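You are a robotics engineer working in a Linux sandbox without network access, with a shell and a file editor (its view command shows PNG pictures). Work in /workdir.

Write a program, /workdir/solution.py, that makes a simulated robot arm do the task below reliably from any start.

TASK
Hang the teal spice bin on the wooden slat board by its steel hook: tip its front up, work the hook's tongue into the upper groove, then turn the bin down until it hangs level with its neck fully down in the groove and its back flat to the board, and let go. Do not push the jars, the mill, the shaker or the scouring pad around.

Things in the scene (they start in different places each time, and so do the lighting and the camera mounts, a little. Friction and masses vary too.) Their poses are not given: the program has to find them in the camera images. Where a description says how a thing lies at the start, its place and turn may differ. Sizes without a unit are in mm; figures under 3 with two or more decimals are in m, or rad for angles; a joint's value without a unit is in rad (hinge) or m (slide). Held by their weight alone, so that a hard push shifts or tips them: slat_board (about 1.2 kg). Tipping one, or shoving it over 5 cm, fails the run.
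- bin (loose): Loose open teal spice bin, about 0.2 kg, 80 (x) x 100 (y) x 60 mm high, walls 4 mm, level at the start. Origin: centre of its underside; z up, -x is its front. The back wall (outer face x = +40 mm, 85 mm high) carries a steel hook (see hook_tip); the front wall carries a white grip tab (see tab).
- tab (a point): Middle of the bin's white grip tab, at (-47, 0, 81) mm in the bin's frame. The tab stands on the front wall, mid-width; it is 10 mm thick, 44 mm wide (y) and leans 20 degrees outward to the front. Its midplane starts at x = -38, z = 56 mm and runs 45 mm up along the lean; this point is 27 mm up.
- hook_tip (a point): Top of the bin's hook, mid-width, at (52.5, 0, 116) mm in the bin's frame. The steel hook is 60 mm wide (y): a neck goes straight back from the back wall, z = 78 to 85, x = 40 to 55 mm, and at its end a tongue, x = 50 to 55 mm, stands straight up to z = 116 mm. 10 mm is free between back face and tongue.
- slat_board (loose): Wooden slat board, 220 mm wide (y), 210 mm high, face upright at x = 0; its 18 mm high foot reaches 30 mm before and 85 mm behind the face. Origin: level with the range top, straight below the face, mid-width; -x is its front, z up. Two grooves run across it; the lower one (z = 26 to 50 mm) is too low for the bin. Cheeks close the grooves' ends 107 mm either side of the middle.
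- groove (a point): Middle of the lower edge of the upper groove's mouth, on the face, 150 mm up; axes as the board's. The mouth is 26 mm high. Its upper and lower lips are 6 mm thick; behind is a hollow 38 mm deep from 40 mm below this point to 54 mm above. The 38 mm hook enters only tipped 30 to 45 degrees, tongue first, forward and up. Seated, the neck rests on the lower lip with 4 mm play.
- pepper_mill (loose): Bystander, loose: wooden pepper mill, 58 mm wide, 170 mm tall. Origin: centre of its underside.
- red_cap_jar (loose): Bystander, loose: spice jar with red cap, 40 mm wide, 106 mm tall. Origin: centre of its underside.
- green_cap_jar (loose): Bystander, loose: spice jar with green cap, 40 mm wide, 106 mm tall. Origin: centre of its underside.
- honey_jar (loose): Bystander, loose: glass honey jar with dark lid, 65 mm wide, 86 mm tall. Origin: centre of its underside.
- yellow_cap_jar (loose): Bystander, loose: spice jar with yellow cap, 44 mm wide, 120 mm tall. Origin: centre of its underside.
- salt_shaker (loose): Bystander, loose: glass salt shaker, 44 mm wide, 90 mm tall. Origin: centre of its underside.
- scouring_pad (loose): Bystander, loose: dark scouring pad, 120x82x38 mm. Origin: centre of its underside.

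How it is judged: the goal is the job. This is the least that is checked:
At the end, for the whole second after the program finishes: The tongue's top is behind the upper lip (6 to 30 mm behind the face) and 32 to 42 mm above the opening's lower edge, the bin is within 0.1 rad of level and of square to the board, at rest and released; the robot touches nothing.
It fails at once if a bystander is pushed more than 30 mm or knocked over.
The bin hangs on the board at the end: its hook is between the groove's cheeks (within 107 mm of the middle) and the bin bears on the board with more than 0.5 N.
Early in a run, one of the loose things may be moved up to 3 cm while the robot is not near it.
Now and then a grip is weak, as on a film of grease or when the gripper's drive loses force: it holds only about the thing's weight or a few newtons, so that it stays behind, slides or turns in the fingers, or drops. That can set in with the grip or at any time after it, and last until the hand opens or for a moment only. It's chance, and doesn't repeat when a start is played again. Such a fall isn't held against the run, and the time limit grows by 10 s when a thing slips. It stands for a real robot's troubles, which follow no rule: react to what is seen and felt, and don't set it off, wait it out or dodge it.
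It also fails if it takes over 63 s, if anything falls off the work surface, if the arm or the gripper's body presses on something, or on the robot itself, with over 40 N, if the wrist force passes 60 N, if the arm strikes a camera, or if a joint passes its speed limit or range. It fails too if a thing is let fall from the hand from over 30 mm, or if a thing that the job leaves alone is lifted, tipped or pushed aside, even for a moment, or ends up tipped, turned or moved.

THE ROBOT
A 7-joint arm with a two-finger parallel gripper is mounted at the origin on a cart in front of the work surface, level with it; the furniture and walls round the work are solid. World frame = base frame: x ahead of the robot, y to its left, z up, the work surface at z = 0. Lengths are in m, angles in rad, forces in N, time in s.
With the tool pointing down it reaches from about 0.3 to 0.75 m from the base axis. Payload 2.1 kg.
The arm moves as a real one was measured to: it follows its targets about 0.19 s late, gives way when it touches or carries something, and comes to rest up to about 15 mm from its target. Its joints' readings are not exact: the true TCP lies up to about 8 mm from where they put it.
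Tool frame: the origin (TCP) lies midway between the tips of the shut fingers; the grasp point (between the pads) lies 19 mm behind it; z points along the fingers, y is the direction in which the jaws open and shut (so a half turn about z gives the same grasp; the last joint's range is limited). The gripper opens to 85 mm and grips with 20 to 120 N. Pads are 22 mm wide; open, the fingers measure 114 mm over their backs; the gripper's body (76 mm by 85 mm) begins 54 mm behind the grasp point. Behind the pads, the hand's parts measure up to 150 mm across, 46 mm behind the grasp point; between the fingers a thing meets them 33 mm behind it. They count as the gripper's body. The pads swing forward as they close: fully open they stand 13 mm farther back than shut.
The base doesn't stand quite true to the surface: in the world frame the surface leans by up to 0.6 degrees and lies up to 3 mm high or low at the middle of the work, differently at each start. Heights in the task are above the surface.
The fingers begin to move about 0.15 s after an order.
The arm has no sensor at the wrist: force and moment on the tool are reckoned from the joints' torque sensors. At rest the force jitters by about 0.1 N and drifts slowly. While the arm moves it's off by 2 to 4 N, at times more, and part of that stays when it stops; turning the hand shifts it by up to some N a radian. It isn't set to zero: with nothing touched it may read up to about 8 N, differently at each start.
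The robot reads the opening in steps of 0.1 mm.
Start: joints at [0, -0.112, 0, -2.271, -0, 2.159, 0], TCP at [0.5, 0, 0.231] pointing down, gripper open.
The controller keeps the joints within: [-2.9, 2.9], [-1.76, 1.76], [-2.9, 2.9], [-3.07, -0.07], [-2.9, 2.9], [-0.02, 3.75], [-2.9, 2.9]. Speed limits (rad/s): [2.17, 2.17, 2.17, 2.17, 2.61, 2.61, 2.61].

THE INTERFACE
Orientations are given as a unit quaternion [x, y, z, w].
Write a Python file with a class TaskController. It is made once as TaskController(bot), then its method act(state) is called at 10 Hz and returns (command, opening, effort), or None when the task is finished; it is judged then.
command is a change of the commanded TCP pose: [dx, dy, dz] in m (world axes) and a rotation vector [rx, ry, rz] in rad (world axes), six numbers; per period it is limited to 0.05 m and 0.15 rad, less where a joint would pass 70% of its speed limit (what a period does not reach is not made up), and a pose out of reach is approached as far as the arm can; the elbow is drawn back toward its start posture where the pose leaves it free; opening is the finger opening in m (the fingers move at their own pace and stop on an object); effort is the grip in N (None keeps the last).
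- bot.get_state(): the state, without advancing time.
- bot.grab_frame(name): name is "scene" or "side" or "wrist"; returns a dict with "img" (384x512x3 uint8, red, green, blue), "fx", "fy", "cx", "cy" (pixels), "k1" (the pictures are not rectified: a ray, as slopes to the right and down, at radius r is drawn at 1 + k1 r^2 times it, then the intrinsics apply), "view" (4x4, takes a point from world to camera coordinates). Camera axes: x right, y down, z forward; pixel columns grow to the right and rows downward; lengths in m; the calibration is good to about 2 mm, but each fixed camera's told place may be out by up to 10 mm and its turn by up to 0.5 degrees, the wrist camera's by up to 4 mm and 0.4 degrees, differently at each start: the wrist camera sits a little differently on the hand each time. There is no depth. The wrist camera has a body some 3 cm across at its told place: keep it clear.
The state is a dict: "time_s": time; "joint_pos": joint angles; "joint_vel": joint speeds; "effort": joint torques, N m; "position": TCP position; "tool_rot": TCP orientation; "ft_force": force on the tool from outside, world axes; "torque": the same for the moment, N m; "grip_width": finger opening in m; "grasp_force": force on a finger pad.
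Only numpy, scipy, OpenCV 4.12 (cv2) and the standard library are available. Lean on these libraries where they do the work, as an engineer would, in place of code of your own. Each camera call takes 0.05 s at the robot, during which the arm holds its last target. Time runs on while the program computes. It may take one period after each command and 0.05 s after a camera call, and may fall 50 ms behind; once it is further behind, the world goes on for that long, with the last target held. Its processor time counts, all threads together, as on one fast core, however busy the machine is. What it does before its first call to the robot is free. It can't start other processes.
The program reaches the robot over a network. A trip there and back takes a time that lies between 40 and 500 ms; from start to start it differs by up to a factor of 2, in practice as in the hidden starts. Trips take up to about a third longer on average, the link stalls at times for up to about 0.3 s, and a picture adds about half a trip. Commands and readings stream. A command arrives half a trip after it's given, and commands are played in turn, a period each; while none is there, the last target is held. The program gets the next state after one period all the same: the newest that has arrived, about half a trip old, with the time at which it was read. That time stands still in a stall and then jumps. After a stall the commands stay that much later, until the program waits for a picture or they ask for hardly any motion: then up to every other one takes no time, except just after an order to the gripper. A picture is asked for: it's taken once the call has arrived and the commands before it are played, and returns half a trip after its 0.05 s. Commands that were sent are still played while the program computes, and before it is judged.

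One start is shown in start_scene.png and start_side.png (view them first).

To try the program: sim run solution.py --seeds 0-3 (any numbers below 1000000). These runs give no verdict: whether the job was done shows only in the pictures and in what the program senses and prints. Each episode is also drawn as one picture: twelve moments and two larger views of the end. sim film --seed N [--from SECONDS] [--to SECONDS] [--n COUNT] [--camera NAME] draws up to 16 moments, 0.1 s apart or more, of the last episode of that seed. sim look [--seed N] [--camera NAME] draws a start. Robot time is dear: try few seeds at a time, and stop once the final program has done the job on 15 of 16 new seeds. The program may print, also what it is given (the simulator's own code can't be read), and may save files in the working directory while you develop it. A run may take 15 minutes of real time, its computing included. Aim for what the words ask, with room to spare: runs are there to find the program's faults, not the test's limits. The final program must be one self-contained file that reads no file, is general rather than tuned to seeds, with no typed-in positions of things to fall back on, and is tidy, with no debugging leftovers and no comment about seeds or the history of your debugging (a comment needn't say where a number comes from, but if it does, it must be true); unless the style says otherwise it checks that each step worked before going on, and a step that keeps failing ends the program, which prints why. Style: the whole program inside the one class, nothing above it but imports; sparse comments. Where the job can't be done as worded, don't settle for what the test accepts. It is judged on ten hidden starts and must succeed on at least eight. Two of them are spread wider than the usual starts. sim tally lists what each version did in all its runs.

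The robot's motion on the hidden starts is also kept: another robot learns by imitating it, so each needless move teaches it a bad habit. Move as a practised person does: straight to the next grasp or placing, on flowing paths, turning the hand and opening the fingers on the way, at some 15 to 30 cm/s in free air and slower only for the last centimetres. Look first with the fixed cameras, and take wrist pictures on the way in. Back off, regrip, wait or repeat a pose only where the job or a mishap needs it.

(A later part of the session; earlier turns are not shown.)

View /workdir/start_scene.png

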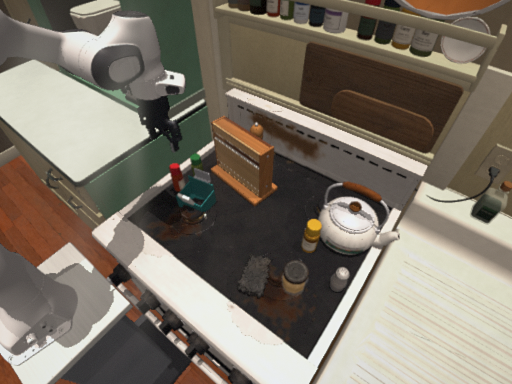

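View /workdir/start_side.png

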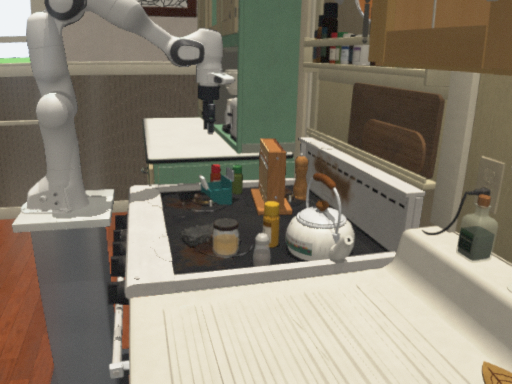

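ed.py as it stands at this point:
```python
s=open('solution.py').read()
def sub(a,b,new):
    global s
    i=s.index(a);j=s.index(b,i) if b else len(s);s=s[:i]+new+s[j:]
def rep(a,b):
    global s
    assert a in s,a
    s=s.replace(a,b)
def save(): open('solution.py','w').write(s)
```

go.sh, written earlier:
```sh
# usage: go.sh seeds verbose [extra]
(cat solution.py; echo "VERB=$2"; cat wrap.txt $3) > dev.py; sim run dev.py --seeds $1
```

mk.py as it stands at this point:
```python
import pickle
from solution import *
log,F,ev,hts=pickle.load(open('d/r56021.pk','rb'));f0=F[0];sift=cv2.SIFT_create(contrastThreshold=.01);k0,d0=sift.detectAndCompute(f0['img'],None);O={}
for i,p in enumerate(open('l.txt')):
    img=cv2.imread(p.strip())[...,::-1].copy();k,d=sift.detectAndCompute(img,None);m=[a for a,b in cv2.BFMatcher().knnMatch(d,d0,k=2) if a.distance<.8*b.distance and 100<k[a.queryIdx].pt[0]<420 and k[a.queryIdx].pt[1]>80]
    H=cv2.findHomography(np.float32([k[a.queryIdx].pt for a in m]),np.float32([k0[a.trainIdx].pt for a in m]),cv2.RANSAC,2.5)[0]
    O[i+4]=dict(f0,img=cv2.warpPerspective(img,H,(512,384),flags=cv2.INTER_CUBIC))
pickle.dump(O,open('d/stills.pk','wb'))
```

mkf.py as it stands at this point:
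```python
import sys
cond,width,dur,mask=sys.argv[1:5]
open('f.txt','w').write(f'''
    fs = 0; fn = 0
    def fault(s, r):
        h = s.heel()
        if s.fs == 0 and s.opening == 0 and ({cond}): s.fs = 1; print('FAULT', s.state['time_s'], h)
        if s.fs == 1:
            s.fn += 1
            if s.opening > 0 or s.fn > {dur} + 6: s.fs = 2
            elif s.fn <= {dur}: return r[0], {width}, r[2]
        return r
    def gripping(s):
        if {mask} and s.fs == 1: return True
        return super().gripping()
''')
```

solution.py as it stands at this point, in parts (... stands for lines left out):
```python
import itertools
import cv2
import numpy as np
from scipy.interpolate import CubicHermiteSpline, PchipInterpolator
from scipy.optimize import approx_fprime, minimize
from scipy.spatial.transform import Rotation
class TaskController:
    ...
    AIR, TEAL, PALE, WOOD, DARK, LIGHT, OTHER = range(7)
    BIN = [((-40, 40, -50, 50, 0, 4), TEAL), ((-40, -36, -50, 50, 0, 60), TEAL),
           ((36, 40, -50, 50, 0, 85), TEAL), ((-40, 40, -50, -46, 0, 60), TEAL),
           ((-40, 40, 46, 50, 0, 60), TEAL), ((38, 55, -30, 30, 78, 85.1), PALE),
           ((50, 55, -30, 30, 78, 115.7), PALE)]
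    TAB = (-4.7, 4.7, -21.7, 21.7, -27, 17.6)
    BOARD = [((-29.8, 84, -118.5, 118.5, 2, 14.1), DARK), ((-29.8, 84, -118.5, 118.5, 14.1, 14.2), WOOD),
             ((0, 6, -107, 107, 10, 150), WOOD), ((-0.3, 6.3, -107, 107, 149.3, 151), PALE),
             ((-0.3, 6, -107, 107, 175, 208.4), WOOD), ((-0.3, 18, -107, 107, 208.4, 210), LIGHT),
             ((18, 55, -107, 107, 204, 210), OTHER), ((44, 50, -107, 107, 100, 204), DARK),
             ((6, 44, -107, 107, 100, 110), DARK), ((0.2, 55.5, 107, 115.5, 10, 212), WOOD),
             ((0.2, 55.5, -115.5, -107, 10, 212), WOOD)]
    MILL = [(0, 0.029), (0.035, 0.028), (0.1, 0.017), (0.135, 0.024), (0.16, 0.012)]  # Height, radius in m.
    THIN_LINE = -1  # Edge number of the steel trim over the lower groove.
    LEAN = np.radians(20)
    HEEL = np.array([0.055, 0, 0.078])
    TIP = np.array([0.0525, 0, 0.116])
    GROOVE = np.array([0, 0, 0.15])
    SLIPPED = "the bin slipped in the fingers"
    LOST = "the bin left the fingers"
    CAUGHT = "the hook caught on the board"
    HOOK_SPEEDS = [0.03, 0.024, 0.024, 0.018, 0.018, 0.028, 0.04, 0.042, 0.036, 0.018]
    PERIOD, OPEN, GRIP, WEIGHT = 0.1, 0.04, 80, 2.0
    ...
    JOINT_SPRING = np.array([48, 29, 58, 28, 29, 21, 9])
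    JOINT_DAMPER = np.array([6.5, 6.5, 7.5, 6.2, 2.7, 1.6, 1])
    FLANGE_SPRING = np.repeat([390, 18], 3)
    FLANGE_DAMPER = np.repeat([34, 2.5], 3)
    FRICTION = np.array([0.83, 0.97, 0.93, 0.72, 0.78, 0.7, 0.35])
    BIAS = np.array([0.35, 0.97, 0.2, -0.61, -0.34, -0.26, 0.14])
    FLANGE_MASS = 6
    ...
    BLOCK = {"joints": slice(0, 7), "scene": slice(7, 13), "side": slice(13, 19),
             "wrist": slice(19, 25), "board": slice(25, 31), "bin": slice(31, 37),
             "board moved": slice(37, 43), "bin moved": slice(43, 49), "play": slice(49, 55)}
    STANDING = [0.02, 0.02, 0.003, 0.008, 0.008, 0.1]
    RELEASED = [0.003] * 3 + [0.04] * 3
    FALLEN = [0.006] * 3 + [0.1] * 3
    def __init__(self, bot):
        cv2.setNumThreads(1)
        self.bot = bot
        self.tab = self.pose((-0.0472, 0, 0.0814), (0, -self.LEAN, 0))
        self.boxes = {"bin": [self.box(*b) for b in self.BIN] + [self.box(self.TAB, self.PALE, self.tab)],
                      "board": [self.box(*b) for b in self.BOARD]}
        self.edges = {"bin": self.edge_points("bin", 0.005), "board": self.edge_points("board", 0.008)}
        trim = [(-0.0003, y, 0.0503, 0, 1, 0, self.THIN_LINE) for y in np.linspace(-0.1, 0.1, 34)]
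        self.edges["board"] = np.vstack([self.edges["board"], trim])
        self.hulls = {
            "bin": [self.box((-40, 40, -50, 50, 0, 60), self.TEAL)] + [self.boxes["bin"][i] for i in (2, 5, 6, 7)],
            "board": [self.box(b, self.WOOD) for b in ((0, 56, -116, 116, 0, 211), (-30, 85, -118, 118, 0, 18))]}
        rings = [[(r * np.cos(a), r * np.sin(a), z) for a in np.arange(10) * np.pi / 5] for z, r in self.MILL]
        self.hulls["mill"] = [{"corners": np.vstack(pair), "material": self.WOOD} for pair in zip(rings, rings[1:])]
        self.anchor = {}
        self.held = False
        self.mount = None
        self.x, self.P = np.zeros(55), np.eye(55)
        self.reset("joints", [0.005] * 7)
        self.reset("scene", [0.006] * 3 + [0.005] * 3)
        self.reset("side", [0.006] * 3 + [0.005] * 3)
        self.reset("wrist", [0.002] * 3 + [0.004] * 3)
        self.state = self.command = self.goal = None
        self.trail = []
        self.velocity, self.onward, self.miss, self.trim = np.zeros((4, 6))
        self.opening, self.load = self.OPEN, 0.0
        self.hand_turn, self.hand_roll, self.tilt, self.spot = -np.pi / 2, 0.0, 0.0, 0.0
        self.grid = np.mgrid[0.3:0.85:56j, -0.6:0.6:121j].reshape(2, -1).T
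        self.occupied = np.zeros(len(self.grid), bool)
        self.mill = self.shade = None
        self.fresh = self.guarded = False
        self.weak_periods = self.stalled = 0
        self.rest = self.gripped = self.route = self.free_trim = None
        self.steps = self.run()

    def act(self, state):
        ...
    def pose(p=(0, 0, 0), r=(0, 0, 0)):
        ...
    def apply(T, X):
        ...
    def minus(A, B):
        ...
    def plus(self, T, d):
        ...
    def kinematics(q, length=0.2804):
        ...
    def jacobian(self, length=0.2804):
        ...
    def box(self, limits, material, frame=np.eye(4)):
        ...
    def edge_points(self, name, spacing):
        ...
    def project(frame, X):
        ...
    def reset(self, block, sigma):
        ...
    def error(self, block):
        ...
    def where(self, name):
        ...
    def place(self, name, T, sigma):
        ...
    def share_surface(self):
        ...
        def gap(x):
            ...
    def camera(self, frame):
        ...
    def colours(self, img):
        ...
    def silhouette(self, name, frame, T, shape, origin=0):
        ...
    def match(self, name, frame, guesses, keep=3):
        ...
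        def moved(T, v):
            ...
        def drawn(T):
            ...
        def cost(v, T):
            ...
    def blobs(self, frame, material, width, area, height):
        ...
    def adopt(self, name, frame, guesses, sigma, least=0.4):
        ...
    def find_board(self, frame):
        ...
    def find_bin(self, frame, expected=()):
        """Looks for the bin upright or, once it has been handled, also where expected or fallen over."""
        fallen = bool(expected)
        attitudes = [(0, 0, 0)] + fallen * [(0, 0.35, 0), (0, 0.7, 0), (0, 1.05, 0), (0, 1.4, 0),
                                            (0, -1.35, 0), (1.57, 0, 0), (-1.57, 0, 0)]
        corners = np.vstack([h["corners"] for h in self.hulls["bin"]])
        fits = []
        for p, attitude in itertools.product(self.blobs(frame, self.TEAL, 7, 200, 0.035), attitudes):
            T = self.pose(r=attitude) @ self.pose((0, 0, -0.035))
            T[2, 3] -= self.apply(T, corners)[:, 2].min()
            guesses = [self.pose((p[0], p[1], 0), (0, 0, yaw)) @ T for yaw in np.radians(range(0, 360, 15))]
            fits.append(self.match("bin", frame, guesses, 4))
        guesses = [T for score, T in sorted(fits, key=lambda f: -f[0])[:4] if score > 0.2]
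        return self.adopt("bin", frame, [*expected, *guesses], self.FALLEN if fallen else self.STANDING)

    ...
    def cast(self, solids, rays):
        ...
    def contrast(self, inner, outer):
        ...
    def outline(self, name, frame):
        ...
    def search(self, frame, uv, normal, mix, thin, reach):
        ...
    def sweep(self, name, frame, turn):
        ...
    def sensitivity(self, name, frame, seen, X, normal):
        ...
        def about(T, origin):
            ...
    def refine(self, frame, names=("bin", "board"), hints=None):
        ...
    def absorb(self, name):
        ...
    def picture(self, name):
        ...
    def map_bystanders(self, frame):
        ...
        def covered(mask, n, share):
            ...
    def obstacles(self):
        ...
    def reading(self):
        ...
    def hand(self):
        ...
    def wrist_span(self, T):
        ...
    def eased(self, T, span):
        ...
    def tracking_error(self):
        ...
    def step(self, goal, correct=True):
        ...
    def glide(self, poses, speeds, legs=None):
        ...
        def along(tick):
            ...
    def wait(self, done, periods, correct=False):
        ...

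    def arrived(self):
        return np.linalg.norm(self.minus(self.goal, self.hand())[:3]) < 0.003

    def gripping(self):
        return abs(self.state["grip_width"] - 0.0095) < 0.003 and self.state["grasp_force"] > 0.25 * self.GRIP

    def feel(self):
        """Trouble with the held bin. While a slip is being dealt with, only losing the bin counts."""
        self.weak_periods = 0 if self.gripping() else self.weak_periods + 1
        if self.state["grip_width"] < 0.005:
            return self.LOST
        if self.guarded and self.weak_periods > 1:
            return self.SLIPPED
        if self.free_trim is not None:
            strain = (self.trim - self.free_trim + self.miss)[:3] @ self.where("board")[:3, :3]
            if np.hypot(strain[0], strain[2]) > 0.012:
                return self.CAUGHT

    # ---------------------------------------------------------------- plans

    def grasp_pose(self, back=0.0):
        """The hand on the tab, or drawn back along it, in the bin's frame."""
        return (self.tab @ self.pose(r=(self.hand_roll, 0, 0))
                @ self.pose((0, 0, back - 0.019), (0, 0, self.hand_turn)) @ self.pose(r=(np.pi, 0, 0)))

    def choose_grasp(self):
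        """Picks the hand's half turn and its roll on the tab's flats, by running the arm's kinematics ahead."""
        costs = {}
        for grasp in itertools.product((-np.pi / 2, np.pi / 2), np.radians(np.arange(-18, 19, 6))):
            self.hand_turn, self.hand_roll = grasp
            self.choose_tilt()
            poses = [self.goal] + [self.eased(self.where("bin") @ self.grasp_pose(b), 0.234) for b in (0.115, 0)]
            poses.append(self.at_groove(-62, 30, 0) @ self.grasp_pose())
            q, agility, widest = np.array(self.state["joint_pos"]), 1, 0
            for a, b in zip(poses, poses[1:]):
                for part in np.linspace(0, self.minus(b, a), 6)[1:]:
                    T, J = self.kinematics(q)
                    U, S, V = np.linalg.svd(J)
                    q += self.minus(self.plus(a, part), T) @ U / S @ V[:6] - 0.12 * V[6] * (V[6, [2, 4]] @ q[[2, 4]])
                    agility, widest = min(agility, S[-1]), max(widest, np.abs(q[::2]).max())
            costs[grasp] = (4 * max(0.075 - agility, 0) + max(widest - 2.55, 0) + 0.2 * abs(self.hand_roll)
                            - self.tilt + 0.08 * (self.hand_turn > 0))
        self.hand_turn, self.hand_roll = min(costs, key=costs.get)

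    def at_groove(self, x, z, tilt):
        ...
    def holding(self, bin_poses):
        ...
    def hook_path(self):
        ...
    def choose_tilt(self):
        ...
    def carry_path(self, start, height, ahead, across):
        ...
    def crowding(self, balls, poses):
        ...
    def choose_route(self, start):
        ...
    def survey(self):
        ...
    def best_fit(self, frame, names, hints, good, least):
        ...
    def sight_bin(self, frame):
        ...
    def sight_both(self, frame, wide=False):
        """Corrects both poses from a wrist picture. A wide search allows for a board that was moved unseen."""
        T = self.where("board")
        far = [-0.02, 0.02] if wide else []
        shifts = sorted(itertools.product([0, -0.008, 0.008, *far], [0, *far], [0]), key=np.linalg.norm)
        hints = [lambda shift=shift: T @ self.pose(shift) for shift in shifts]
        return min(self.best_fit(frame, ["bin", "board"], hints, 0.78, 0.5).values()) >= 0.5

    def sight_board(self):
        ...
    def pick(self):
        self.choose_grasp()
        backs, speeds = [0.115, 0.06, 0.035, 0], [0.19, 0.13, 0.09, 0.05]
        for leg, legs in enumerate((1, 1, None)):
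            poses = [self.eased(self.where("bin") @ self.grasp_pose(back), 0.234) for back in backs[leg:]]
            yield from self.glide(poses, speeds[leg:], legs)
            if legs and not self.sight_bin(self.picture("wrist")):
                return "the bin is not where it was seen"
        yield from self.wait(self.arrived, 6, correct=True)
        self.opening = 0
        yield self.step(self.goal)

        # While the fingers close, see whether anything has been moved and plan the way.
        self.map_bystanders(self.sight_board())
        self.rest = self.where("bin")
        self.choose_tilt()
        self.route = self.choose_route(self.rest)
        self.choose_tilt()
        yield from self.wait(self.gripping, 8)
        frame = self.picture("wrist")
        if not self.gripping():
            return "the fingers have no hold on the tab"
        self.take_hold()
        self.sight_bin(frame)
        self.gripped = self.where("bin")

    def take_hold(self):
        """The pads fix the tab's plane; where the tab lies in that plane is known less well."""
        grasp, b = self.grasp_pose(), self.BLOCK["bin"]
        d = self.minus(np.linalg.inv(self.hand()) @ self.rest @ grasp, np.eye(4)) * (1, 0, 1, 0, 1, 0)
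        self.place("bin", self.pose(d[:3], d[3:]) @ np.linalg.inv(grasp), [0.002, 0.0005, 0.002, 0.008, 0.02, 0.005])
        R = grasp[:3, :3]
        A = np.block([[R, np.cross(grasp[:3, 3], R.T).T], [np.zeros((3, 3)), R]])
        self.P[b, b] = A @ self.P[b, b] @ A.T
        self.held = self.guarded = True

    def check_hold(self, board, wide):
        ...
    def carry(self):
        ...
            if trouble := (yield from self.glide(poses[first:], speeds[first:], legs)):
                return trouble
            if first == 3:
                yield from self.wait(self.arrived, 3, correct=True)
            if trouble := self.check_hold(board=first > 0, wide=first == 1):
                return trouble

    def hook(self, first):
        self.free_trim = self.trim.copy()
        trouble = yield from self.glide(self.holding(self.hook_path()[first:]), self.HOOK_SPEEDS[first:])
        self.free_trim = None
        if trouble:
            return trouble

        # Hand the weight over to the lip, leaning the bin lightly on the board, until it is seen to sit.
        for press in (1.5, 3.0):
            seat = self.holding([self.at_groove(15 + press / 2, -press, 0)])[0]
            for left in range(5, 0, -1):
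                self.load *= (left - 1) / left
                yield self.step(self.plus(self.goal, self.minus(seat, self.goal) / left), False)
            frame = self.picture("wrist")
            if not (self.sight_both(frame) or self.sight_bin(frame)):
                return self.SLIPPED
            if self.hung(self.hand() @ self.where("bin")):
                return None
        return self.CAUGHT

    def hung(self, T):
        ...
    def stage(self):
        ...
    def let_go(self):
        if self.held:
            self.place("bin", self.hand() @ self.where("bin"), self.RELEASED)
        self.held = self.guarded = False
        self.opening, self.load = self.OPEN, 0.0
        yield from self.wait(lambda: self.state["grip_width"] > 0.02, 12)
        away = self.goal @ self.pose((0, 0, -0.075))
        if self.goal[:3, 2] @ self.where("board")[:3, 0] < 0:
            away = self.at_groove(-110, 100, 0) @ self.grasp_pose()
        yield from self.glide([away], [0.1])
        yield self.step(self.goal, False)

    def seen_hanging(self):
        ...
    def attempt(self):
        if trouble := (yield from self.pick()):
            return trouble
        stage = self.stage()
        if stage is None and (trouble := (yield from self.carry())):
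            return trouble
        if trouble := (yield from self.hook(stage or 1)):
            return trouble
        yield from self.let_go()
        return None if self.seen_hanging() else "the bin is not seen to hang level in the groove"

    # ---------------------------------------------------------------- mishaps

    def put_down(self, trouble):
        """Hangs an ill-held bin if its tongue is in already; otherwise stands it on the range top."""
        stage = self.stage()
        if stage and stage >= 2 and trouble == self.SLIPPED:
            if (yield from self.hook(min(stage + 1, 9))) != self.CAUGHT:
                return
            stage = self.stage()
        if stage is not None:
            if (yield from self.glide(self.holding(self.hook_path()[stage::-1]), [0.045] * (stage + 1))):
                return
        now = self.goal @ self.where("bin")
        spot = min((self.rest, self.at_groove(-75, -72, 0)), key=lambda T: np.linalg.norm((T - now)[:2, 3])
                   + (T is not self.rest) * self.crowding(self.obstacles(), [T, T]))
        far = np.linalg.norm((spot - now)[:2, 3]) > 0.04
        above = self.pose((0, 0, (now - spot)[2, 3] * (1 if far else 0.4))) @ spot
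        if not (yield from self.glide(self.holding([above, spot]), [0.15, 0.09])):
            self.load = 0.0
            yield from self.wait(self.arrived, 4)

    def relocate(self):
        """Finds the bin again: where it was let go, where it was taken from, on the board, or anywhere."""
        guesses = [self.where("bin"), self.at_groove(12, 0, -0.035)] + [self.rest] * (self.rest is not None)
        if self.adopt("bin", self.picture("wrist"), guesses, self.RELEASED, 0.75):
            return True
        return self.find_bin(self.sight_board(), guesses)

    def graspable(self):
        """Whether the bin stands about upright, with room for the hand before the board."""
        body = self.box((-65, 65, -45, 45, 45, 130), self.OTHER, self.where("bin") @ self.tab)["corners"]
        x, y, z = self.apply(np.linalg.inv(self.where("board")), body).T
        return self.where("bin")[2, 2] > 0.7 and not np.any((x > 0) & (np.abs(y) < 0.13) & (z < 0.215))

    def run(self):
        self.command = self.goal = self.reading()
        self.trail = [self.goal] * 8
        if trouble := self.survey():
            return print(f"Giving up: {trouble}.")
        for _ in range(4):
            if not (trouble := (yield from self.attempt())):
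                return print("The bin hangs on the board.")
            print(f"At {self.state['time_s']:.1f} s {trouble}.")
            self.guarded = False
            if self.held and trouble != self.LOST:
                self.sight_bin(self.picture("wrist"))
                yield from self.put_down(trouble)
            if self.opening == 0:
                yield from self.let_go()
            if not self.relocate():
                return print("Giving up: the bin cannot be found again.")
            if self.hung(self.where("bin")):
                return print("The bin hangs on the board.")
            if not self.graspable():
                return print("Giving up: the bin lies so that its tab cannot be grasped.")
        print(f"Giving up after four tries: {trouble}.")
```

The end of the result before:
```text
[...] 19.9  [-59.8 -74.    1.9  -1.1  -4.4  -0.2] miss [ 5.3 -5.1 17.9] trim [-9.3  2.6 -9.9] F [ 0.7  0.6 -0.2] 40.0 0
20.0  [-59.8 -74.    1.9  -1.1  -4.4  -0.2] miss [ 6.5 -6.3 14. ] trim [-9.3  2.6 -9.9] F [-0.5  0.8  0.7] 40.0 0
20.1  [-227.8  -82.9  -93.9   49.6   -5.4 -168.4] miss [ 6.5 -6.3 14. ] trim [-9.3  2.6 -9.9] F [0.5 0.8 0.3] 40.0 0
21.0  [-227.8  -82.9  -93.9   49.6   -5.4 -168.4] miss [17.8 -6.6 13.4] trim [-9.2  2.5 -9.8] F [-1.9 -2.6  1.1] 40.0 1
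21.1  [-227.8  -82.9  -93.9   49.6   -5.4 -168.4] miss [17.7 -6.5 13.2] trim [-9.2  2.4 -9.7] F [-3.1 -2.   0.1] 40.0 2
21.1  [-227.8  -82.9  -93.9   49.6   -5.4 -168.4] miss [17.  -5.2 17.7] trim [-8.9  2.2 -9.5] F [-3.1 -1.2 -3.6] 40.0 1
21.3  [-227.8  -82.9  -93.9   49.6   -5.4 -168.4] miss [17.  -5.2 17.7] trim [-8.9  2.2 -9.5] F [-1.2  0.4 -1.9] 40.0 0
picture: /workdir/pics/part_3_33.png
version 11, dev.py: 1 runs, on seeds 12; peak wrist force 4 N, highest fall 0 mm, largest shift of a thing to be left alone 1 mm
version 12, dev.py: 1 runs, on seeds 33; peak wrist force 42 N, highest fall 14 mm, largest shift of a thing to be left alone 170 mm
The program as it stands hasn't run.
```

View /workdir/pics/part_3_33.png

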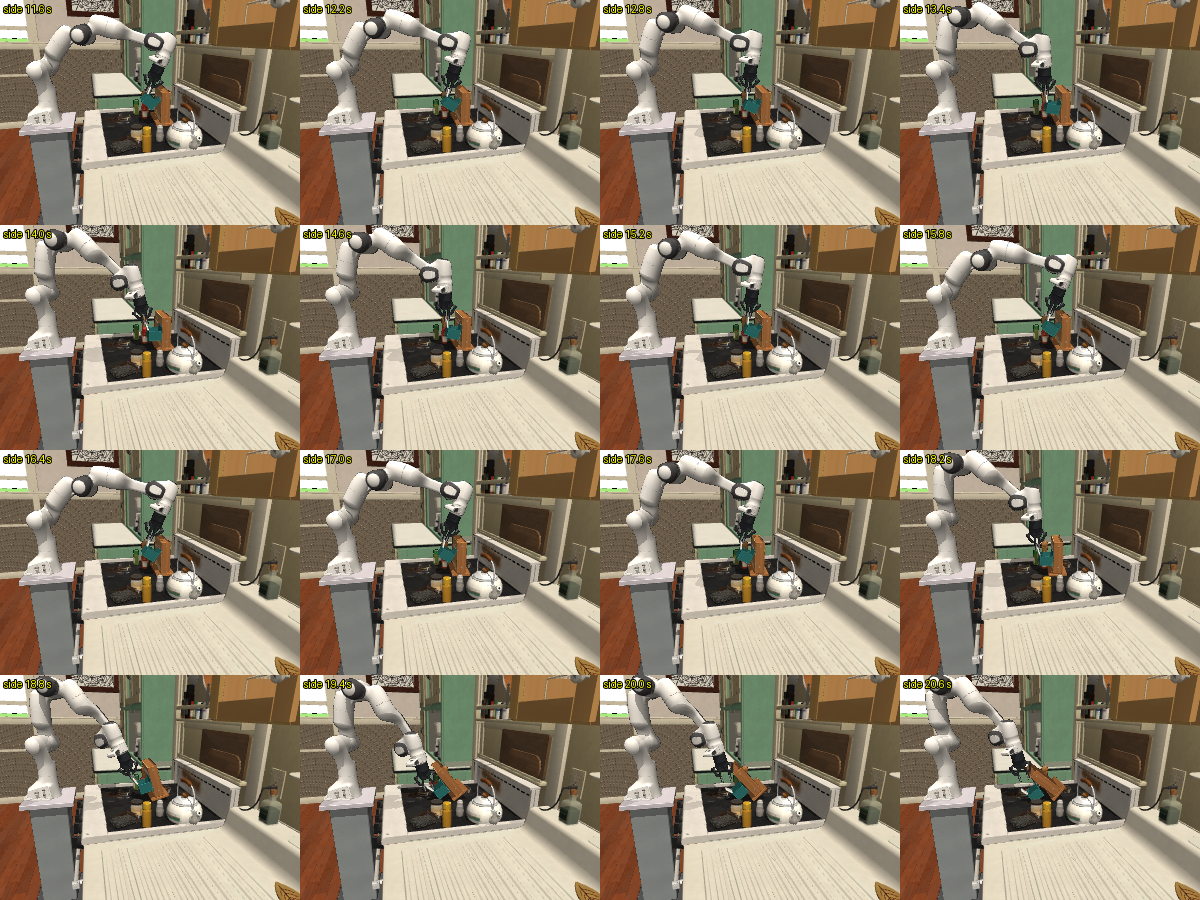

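```bash
cd /workdir && export OMP_NUM_THREADS=1 && python3 - <<'E'
import pickle,glob,numpy as np
for n in sorted(glob.glob('d/r*.pk')):
    try: log=pickle.load(open(n,'rb'))[0]
    except Exception: continue
    H=[l for l in log if l['hook']];F=np.array([l['st']['ft_force'] for l in H]);F-=F[0]
    print(n,sorted({round(l['st']['grip_width']*1e3,1) for l in log if l['held']}),np.abs(F).max(0).round(1),np.linalg.norm(F,axis=1).max().round(1))
from ed import *
sub("    def feel","    # ---------------------------------------------------------------- plans",'''    def feel(self):
        """Trouble with the held bin. A slip that is being dealt with already does not count again."""
        if self.state["grip_width"] < 0.005:
            return self.LOST
        if self.firm_width is not None:
            firm = self.gripping() and abs(self.state["grip_width"] - self.firm_width) < 0.0008
            self.weak_periods = 0 if firm else self.weak_periods + 1
            if self.weak_periods > 1:
                return self.SLIPPED
        if self.free_trim is not None:
            strain = (self.trim - self.free_trim + self.miss)[:3] @ self.where("board")[:3, :3]
            if np.hypot(strain[0], strain[2]) > 0.012 or np.linalg.norm(self.state["ft_force"] - self.free_force) > 9:
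                return self.CAUGHT

''')
rep("self.fresh = self.guarded = False","self.fresh = False")
rep("self.rest = self.gripped = self.route = self.free_trim = None","self.rest = self.gripped = self.route = self.firm_width = self.free_trim = self.free_force = None")
rep("self.held = self.guarded = True",'self.held, self.firm_width = True, self.state["grip_width"]')
rep("self.held = self.guarded = False","self.held = False")
sub("    def hook(self, first)","        for press in",'''    def work(self, stages):
        """Moves the bin through those poses of the hook's path. If it catches, the arm eases off."""
        path = self.holding(self.hook_path())
        self.free_trim, self.free_force = self.trim.copy(), np.array(self.state["ft_force"])
        trouble = yield from self.glide([path[i] for i in stages], [self.HOOK_SPEEDS[i] for i in stages])
        if trouble == self.CAUGHT:
            self.goal, self.trim = self.hand(), self.free_trim
        self.free_trim = None
        return trouble

    def seat(self):
        """Hands the weight over to the lip, leaning the bin lightly on the board, until it is seen to sit."""
''')
rep("""        if trouble := (yield from self.hook(stage or 1)):
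""","""        if trouble := (yield from self.work(range(stage or 1, 10))) or (yield from self.seat()):
""")
sub("    def put_down","        now = self.goal @",'''    def put_down(self):
        """Works an ill-held bin on into the groove if its heel is over the lip, or else out of it, looking often."""
        self.firm_width = None
        for _ in range(7):
            frame = self.picture("wrist")
            self.onward = np.zeros(6)
            if self.feel():
                return
            if not self.sight_both(frame):
                self.sight_bin(frame)
            T = np.linalg.inv(self.where("board")) @ self.hand() @ self.where("bin")
            heel, tip = self.apply(T, np.array([self.HEEL, self.TIP])) - self.GROOVE
            stage = self.stage()
            if not stage or tip[0] < 0.002:
                return (yield from self.stand_down())
            if heel[0] < (0 if heel[2] > -0.003 else 0.006):
                yield from self.work(range(min(stage, 3))[::-1])
            elif stage < 8:
                yield from self.work((stage + 1, stage + 2))
            else:
                return (yield from self.seat())

    def stand_down(self):
        """Stands the held bin where it came from or before the board, whichever is nearer and free."""
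''')
sub("    def relocate","    def graspable",'''    def relocate(self):
        """Finds the bin again: where it was let go, on the board, where it was taken from, or anywhere."""
        frame, T = self.picture("wrist"), self.where("bin")
        guesses = [T, self.match("bin", frame, [T])[1], self.at_groove(12, 0, -0.035)]
        guesses += [self.rest] * (self.rest is not None)
        return (self.adopt("bin", frame, guesses, self.RELEASED, 0.75)
                or self.find_bin(self.sight_board(), guesses) or self.find_bin(frame, guesses))

''')
rep("""        return self.adopt("bin", frame, [*expected, *guesses], self.FALLEN if fallen else self.STANDING)""",
"""        if fallen:
            return self.adopt("bin", frame, [*expected, *guesses], self.FALLEN, 0.7)
        return self.adopt("bin", frame, guesses, self.STANDING)""")
rep("""            self.guarded = False
            if self.held and trouble != self.LOST:
                self.sight_bin(self.picture("wrist"))
                yield from self.put_down(trouble)
""","""            if self.held and trouble != self.LOST:
                yield from self.put_down()
""")
rep("""        for leg, legs in enumerate((1, 1, None)):
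""","""        near = np.linalg.norm(self.minus(self.where("bin") @ self.grasp_pose(backs[1]), self.goal)[:3]) < 0.035
        for leg, legs in ((0, 1), (1, 1), (2, None))[int(near):]:
""")
rep("""- self.tilt + 0.08 * (self.hand_turn > 0))""","""+ 0.04 * abs(self.minus(poses[1], poses[0])[5]) + 0.08 * (self.hand_turn > 0) - self.tilt)""")
rep("hints, 0.78, 0.5","hints, 0.75, 0.5")
save()
E
grep -n guarded solution.py; sh go.sh 33 1 f.txt | sed -n '1,2p;/FAULT/,$p'
```

```text
d/r55762.pk [7.6, 7.8, 9.0, 10.7, 10.8] [3.9 3.9 8.4] 9.5
d/r56353.pk [9.0] [2.1 2.6 3.4] 3.5
d/r56617.pk [6.5, 9.0, 12.4, 12.5] [2.  2.1 4.6] 4.7
d/r56626.pk [9.0] [3.3 1.4 2.1] 3.7
d/r56666.pk [9.0, 9.5] [4.1 2.7 2.5] 4.4
d/r56671.pk [9.0, 9.6, 11.5] [3.  0.9 2.4] 3.2
d/r56733.pk [9.0] [2.3 2.5 3. ] 3.4
d/r57016.pk [0.1, 9.0, 10.0, 10.4, 12.5] [2.5 2.4 3. ] 3.8
seed 33: ran (17.97 s, 0.24 s of it while the program computed)
  peaks (forces smoothed over 0.04 s; joint_speed as a share of its limit): {'wrist_N': 9.21, 'joint_speed': 0.63}
    FAULT 11.2333 [ -2.7 -68.4   2.5   0.1  42.8  -0.2]
    At 11.6 s the bin slipped in the fingers.
    11.8 wrist {'bin': 0.93, 'board': 1.0} heel [  7.1 -68.4  -0.3  -0.   34.8   0.1] slip [ 0.1 -0.3  9.7  1.2 -0.  -0.3]
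    12.7 wrist {'bin': 0.77, 'board': 0.98} heel [ 10.3 -68.1  10.5  -0.3  21.2  -0.6] slip [-2.3 -0.2 13.3  1.5  0.3  0.2]
    14.5 wrist {'bin': 0.97, 'board': 0.95} heel [ 13.7 -69.9   0.5  -0.5  -0.6  -1.1] slip [-2.4 -0.5 25.2  1.8  0.1 -0.2]
    15.2 wrist {'bin': 0.95, 'board': 0.96} heel [ 13.6 -69.5   0.7  -0.5  -0.3  -0.3] slip [-2.2 -0.4 25.5  1.6  0.1 -0. ]
    16.6 wrist {'bin': 1.0} heel [ 11.1 -70.3   0.8   0.1  -2.4  -0.3] 
    16.6 wrist {'bin': 0.93} heel [ 11.4 -70.3   0.5   0.1  -2.3  -0.2] 
    The bin hangs on the board.
    r55762 end [ 11.4 -70.3   0.5   0.1  -2.3  -0.2] tilt 43 turn -90 roll 0 spot -0.069 (0.1, 0.3, 0.3) board [ 683.3 -159.6   -0.9]
      strain 10.9 Fx -4.3 seat [ 14.4 -69.3   1.8  -0.5  -0.5  -0.7] pics 14
    cam [ 0.1 -2.7 -0.  -1.1  4.4  4.5] joints [ 0.6 -0.1 -2.  -3.2  2.7 -4.8 -3.2]
seed 33 drawn, picture: /workdir/pics/film_25_33.png
1 run
```

```bash
cd /workdir && export OMP_NUM_THREADS=1 && python3 - <<'E'
import pickle
from solution import *
for s,f in pickle.load(open('d/stills.pk','rb')).items():
    c=TaskController(None);f['smooth']=cv2.GaussianBlur(np.float32(f['img']),(0,0),.6);f['colours']=c.colours(f['img']);c.find_bin(f);c.find_board(f)
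    c.state=dict(joint_pos=np.array([0,-.112,0,-2.271,0,2.159,0]));c.goal=c.kinematics(c.state['joint_pos'])[0];c.choose_grasp();c.choose_tilt()
    B,D=c.where('bin'),c.where('board')
    print(s,np.degrees([c.hand_turn,c.hand_roll,c.tilt]).round(),(B[:2,3]*1e3).round(),round(np.degrees(np.arctan2(B[1,0],B[0,0]))),(D[:2,3]*1e3).round(),round(np.degrees(np.arctan2(D[1,0],D[0,0]))))
E
sed -i 's/        if {mask} and s.fs == 1: return True/        if {mask} and s.fs == 1: s.firm_width = s.firm_width and s.state["grip_width"]; return True/' mkf.py
```

```text
4 [-90.  18.  43.] [ 453. -148.] -19 [ 710. -143.] -10
5 [-90.   6.  43.] [ 453. -303.] -21 [ 681. -232.] -4
6 [-90.   0.  43.] [ 579. -269.] -1 [ 702. -217.] -3
7 [-90.   0.  43.] [ 544. -123.] 8 [ 657. -234.] -6
8 [-90.   0.  43.] [ 541. -167.] 7 [ 698. -145.] 7
9 [-90.   0.  43.] [ 587. -152.] -2 [ 679. -231.] -9
10 [-90.   0.  42.] [ 519. -303.] -16 [ 727. -114.] 0
11 [-90.   0.  43.] [ 576. -209.] -30 [ 697. -189.] -10
12 [-90.  12.  43.] [ 508. -162.] -14 [ 658. -161.] -8
13 [-90.   0.  43.] [ 537. -213.] -21 [ 655. -187.] -5
14 [-90.   0.  43.] [ 547. -201.] -1 [ 707. -144.] 8
15 [-90.   6.  43.] [ 437. -169.] 11 [ 626. -220.] -9
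16 [-90.   0.  43.] [ 433. -170.] 26 [ 717. -127.] -4
17 [-90.   0.  43.] [ 484. -273.] 6 [ 640. -240.] -4
18 [90. -6. 43.] [538. -74.] -16 [ 686. -215.] -3
19 [-90.   6.  43.] [ 515. -226.] -17 [ 693. -166.] -2
20 [-90.   0.  43.] [ 548. -304.] 17 [ 659. -103.] 2
21 [-90.  18.  43.] [ 442. -212.] -21 [ 649. -184.] -9
22 [-90.   0.  42.] [ 510. -207.] -4 [ 714. -164.] 4
23 [ 90. -12.  43.] [ 542. -115.] -13 [ 729. -143.] -1
24 [-90.  12.  43.] [470. -76.] 5 [ 660. -232.] 1
25 [-90.   0.  43.] [ 504. -136.] 23 [ 659. -166.] -3
26 [-90.   6.  43.] [ 522. -193.] -16 [ 632. -181.] 5
27 [-90.   0.  41.] [ 597. -191.] -10 [ 721. -175.] -4
28 [-90.   0.  43.] [ 525. -306.] 22 [ 672. -223.] -10
29 [-90.   0.  43.] [ 539. -254.] 3 [ 669. -223.] -6
30 [-90.   0.  43.] [ 526. -226.] -32 [ 667. -149.] 2
31 [-90.   0.  40.] [ 495. -270.] -9 [ 726. -183.] 1
32 [-90.  12.  43.] [ 443. -153.] -1 [ 683. -195.] -4
33 [-90.   0.  43.] [ 505. -330.] -19 [ 676. -152.] -5
```

```bash
cd /workdir && export OMP_NUM_THREADS=1 && sh go.sh 18,23,24 1; sim tally | tail -2
```

```text
seed 18: ran (17.12 s, 0.26 s of it while the program computed)
  peaks (forces smoothed over 0.04 s; joint_speed as a share of its limit): {'wrist_N': 4.6, 'joint_speed': 0.62}
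  printed:
    0.1 scene {'bin': 0.86} heel [0. 0. 0. 0. 0. 0.] 
    0.1 scene {'bin': 0.85} heel [0. 0. 0. 0. 0. 0.] 
    0.1 scene {'board': 0.97} heel [-101.8  120.2  -72.9   -0.2   -0.1  -13.2] 
    0.1 scene {'board': 0.98} heel [-101.3  120.5  -73.5   -0.2   -0.1  -13.2] 
    0.4 wrist {'bin': 0.75} heel [-102.   119.6  -72.2   -0.    -0.6  -13.2] 
    2.9 wrist {'bin': 0.87} heel [-101.7  119.7  -72.5    0.1   -0.6  -13.2] 
    3.5 wrist {'bin': 0.88} heel [-101.3  120.1  -73.     0.1   -0.6  -13.2] 
    4.8 scene {'board': 0.97} heel [-117.1  120.4  -73.6    0.1   -0.6  -12.9] 
    5.2 wrist {'bin': 0.94} heel [-117.   120.4  -72.4    0.3   -1.2  -13.1] 
    5.7 wrist {'bin': 0.99} heel [-114.2  118.4  -53.2   -0.6   -0.3  -12.9] slip [-0.   0.  -0.2 -0.1  0.   0. ]
    7.0 wrist {'bin': 0.99, 'board': 0.9} heel [-63.9  -5.5  26.4  -0.    0.   -0.1] slip [-0.2 -0.  -0.1 -0.1  0.1  0.1]
    8.7 wrist {'bin': 0.99, 'board': 1.0} heel [-39.7  -2.9 -25.1   0.6  40.3  -0.2] slip [ 0.4 -0.1  0.3 -0.1  0.1  0. ]
    14.4 wrist {'bin': 0.97, 'board': 0.9} heel [13.8 -1.3  0.4 -0.3 -0.6 -0.1] slip [ 0.5 -0.1  0.3 -0.1  0.1 -0. ]
    15.8 wrist {'bin': 0.99, 'board': 0.84} heel [11.4 -1.7  1.  -0.4 -2.4  0. ] 
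    The bin hangs on the board.
    r55963 end [11.4 -1.7  1.  -0.4 -2.4  0. ] tilt 40 turn -90 roll 18 spot 0.0 (0.1, 0.3, 0.3) board [ 704.2 -217.6    1.1]
      strain 7.3 Fx -2.7 seat [13.9 -0.2  2.8 -0.3 -0.7 -0. ] pics 11
    cam [ 0.8  2.  -1.5 -3.8  0.   0.9] joints [ 0.1  4.  -2.  -0.9  2.  -9.7 -3.7]
seed 23: ran (16.55 s, 0.35 s of it while the program computed)
  peaks (forces smoothed over 0.04 s; joint_speed as a share of its limit): {'wrist_N': 5.76, 'joint_speed': 0.66}
  printed:
    0.1 scene {'bin': 0.93} heel [0. 0. 0. 0. 0. 0.] 
    0.1 scene {'bin': 0.93} heel [0. 0. 0. 0. 0. 0.] 
    0.1 scene {'board': 0.66} heel [-135.9   11.   -72.4   -0.5   -0.8  -11.7] 
    0.1 scene {'board': 0.65} heel [-135.5   12.   -73.4   -0.7   -1.1  -12. ] 
    0.5 wrist {'bin': 0.86} heel [-135.9   11.8  -72.9   -0.8   -1.4  -12. ] 
    2.2 wrist {'bin': 0.9} heel [-135.6   11.9  -73.1   -0.7   -1.5  -12. ] 
    2.8 wrist {'bin': 0.76} heel [-135.5   12.   -73.2   -0.7   -1.5  -11.9] 
    4.2 scene {'board': 0.68} heel [-121.9   21.6  -73.7   -0.8   -1.5  -12.2] 
    4.2 scene {'board': 0.68} heel [-121.8   21.5  -73.7   -0.8   -1.5  -12.1] 
    4.6 wrist {'bin': 0.95} heel [-123.    21.5  -73.3   -0.7   -1.6  -12.2] 
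    5.1 wrist {'bin': 0.95} heel [-118.4   18.7  -48.3   -0.2   -1.4  -12.4] slip [ 0.   0.  -0.3  0.3  0.1 -0. ]
    6.0 wrist {'bin': 0.99, 'board': 0.89} heel [-73.6   2.2  30.1   1.   -0.1  -0.3] slip [ 0.2  0.1 -0.5  0.4  0.3 -0. ]
    7.8 wrist {'bin': 0.99, 'board': 1.0} heel [-40.5   0.8 -21.4   0.5  44.    0.2] slip [ 0.7  0.4 -0.4  0.5  0.4 -0.1]
    13.7 wrist {'bin': 0.99, 'board': 0.77} heel [14.  -0.5  0.8  0.2 -0.1 -0.1] slip [ 2.   0.4  3.7  0.5  0.7 -0. ]
    15.1 wrist {'bin': 0.93, 'board': 0.71} heel [11.2 -0.1  1.4  0.6 -2.5  0.1] 
    15.1 wrist {'bin': 0.93, 'board': 0.71} heel [11.2 -0.2  1.3  0.2 -2.6 -0. ] 
    15.1 wrist {'bin': 0.94, 'board': 0.41} heel [11.3 -0.1  1.3  0.7 -2.5  0.1] 
    The bin hangs on the board.
    r56908 end [11.2 -0.2  1.3  0.2 -2.6 -0. ] tilt 43 turn 90 roll -12 spot 0.0 (0.1, 0.3, 0.3) board [ 720.5 -145.1    0.2]
      strain 6.5 Fx -2.8 seat [12.7 -0.9  5.4 -0.1 -0.2 -0.1] pics 11
    cam [ 1.   1.9 -1.  -1.4 -1.   0.5] joints [ -0.8   5.6   3.6  -2.2   9.8 -11.2  -1.2]
seed 24: ran (16.96 s, 0.27 s of it while the program computed)
  peaks (forces smoothed over 0.04 s; joint_speed as a share of its limit): {'wrist_N': 3.06, 'joint_speed': 0.58}
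  printed:
    0.1 scene {'bin': 0.9} heel [0. 0. 0. 0. 0. 0.] 
    0.1 scene {'bin': 0.91} heel [0. 0. 0. 0. 0. 0.] 
    0.1 scene {'board': 0.77} heel [-133.6  158.8  -79.     0.    -0.     4.4] 
    0.1 scene {'board': 0.78} heel [-132.5  159.7  -80.2   -0.     0.1    4.4] 
    0.4 wrist {'bin': 0.14} heel [-133.3  159.2  -79.3   -0.2   -0.1    4.1] 
    0.4 wrist {'bin': 0.83} heel [-133.6  157.4  -77.5   -0.1   -0.     4.3] 
    2.4 wrist {'bin': 0.84} heel [-133.5  157.4  -77.3   -0.2   -0.5    4.2] 
    3.0 wrist {'bin': 0.8} heel [-133.3  157.5  -77.5   -0.2   -0.7    4.2] 
    4.3 scene {'board': 0.78} heel [-132.4  157.8  -78.2   -0.2   -0.6    4.2] 
    4.3 scene {'board': 0.78} heel [-132.4  157.8  -78.2   -0.2   -0.6    4.2] 
    4.7 wrist {'bin': 0.9} heel [-132.6  159.2  -77.4   -0.1   -1.     4.1] 
    5.2 wrist {'bin': 0.88} heel [-127.5  155.2  -55.6   -0.6   -0.3    4.3] slip [ 0.1 -0.  -0.4 -0.3  0.   0. ]
    6.6 wrist {'bin': 0.99, 'board': 0.91} heel [-65.1  -9.4  33.   -0.1   0.3   0.2] slip [-0.1 -0.3 -0.8 -0.5  0.1  0. ]
    8.3 wrist {'bin': 1.0, 'board': 0.89} heel [-41.2  -0.5 -21.9  -0.4  43.4   0.1] slip [ 0.1 -0.3 -0.8 -0.5  0.1  0. ]
    14.1 wrist {'bin': 1.0, 'board': 0.84} heel [13.6 -1.5 -0.7 -0.4  0.1  0. ] slip [ 0.3 -0.4 -1.3 -0.5  0.1 -0. ]
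    15.6 wrist {'bin': 1.0, 'board': 0.93} heel [11.8 -2.8  0.3 -0.6 -2.3 -0.4] 
    The bin hangs on the board.
    r56043 end [11.8 -2.8  0.3 -0.6 -2.3 -0.4] tilt 43 turn -90 roll 12 spot 0.0 (0.1, 0.3, 0.3) board [ 661.9 -231.3    0.5]
      strain 6.8 Fx -2.2 seat [14.  -0.   2.4 -0.3 -0.  -0. ] pics 11
    cam [-3.4 -0.4 -0.6  6.5  2.5  0.8] joints [ 3.6  2.  -1.1 -2.3  4.7 -4.5 -0.8]
seed 18 drawn, picture: /workdir/pics/film_28_18.png
seed 23 drawn, picture: /workdir/pics/film_28_23.png
seed 24 drawn, picture: /workdir/pics/film_28_24.png
3 run
version 14, dev.py: 3 runs, on seeds 18,23-24; peak wrist force 6 N, highest fall 0 mm, largest shift of a thing to be left alone 1 mm
The program as it stands hasn't run.
```

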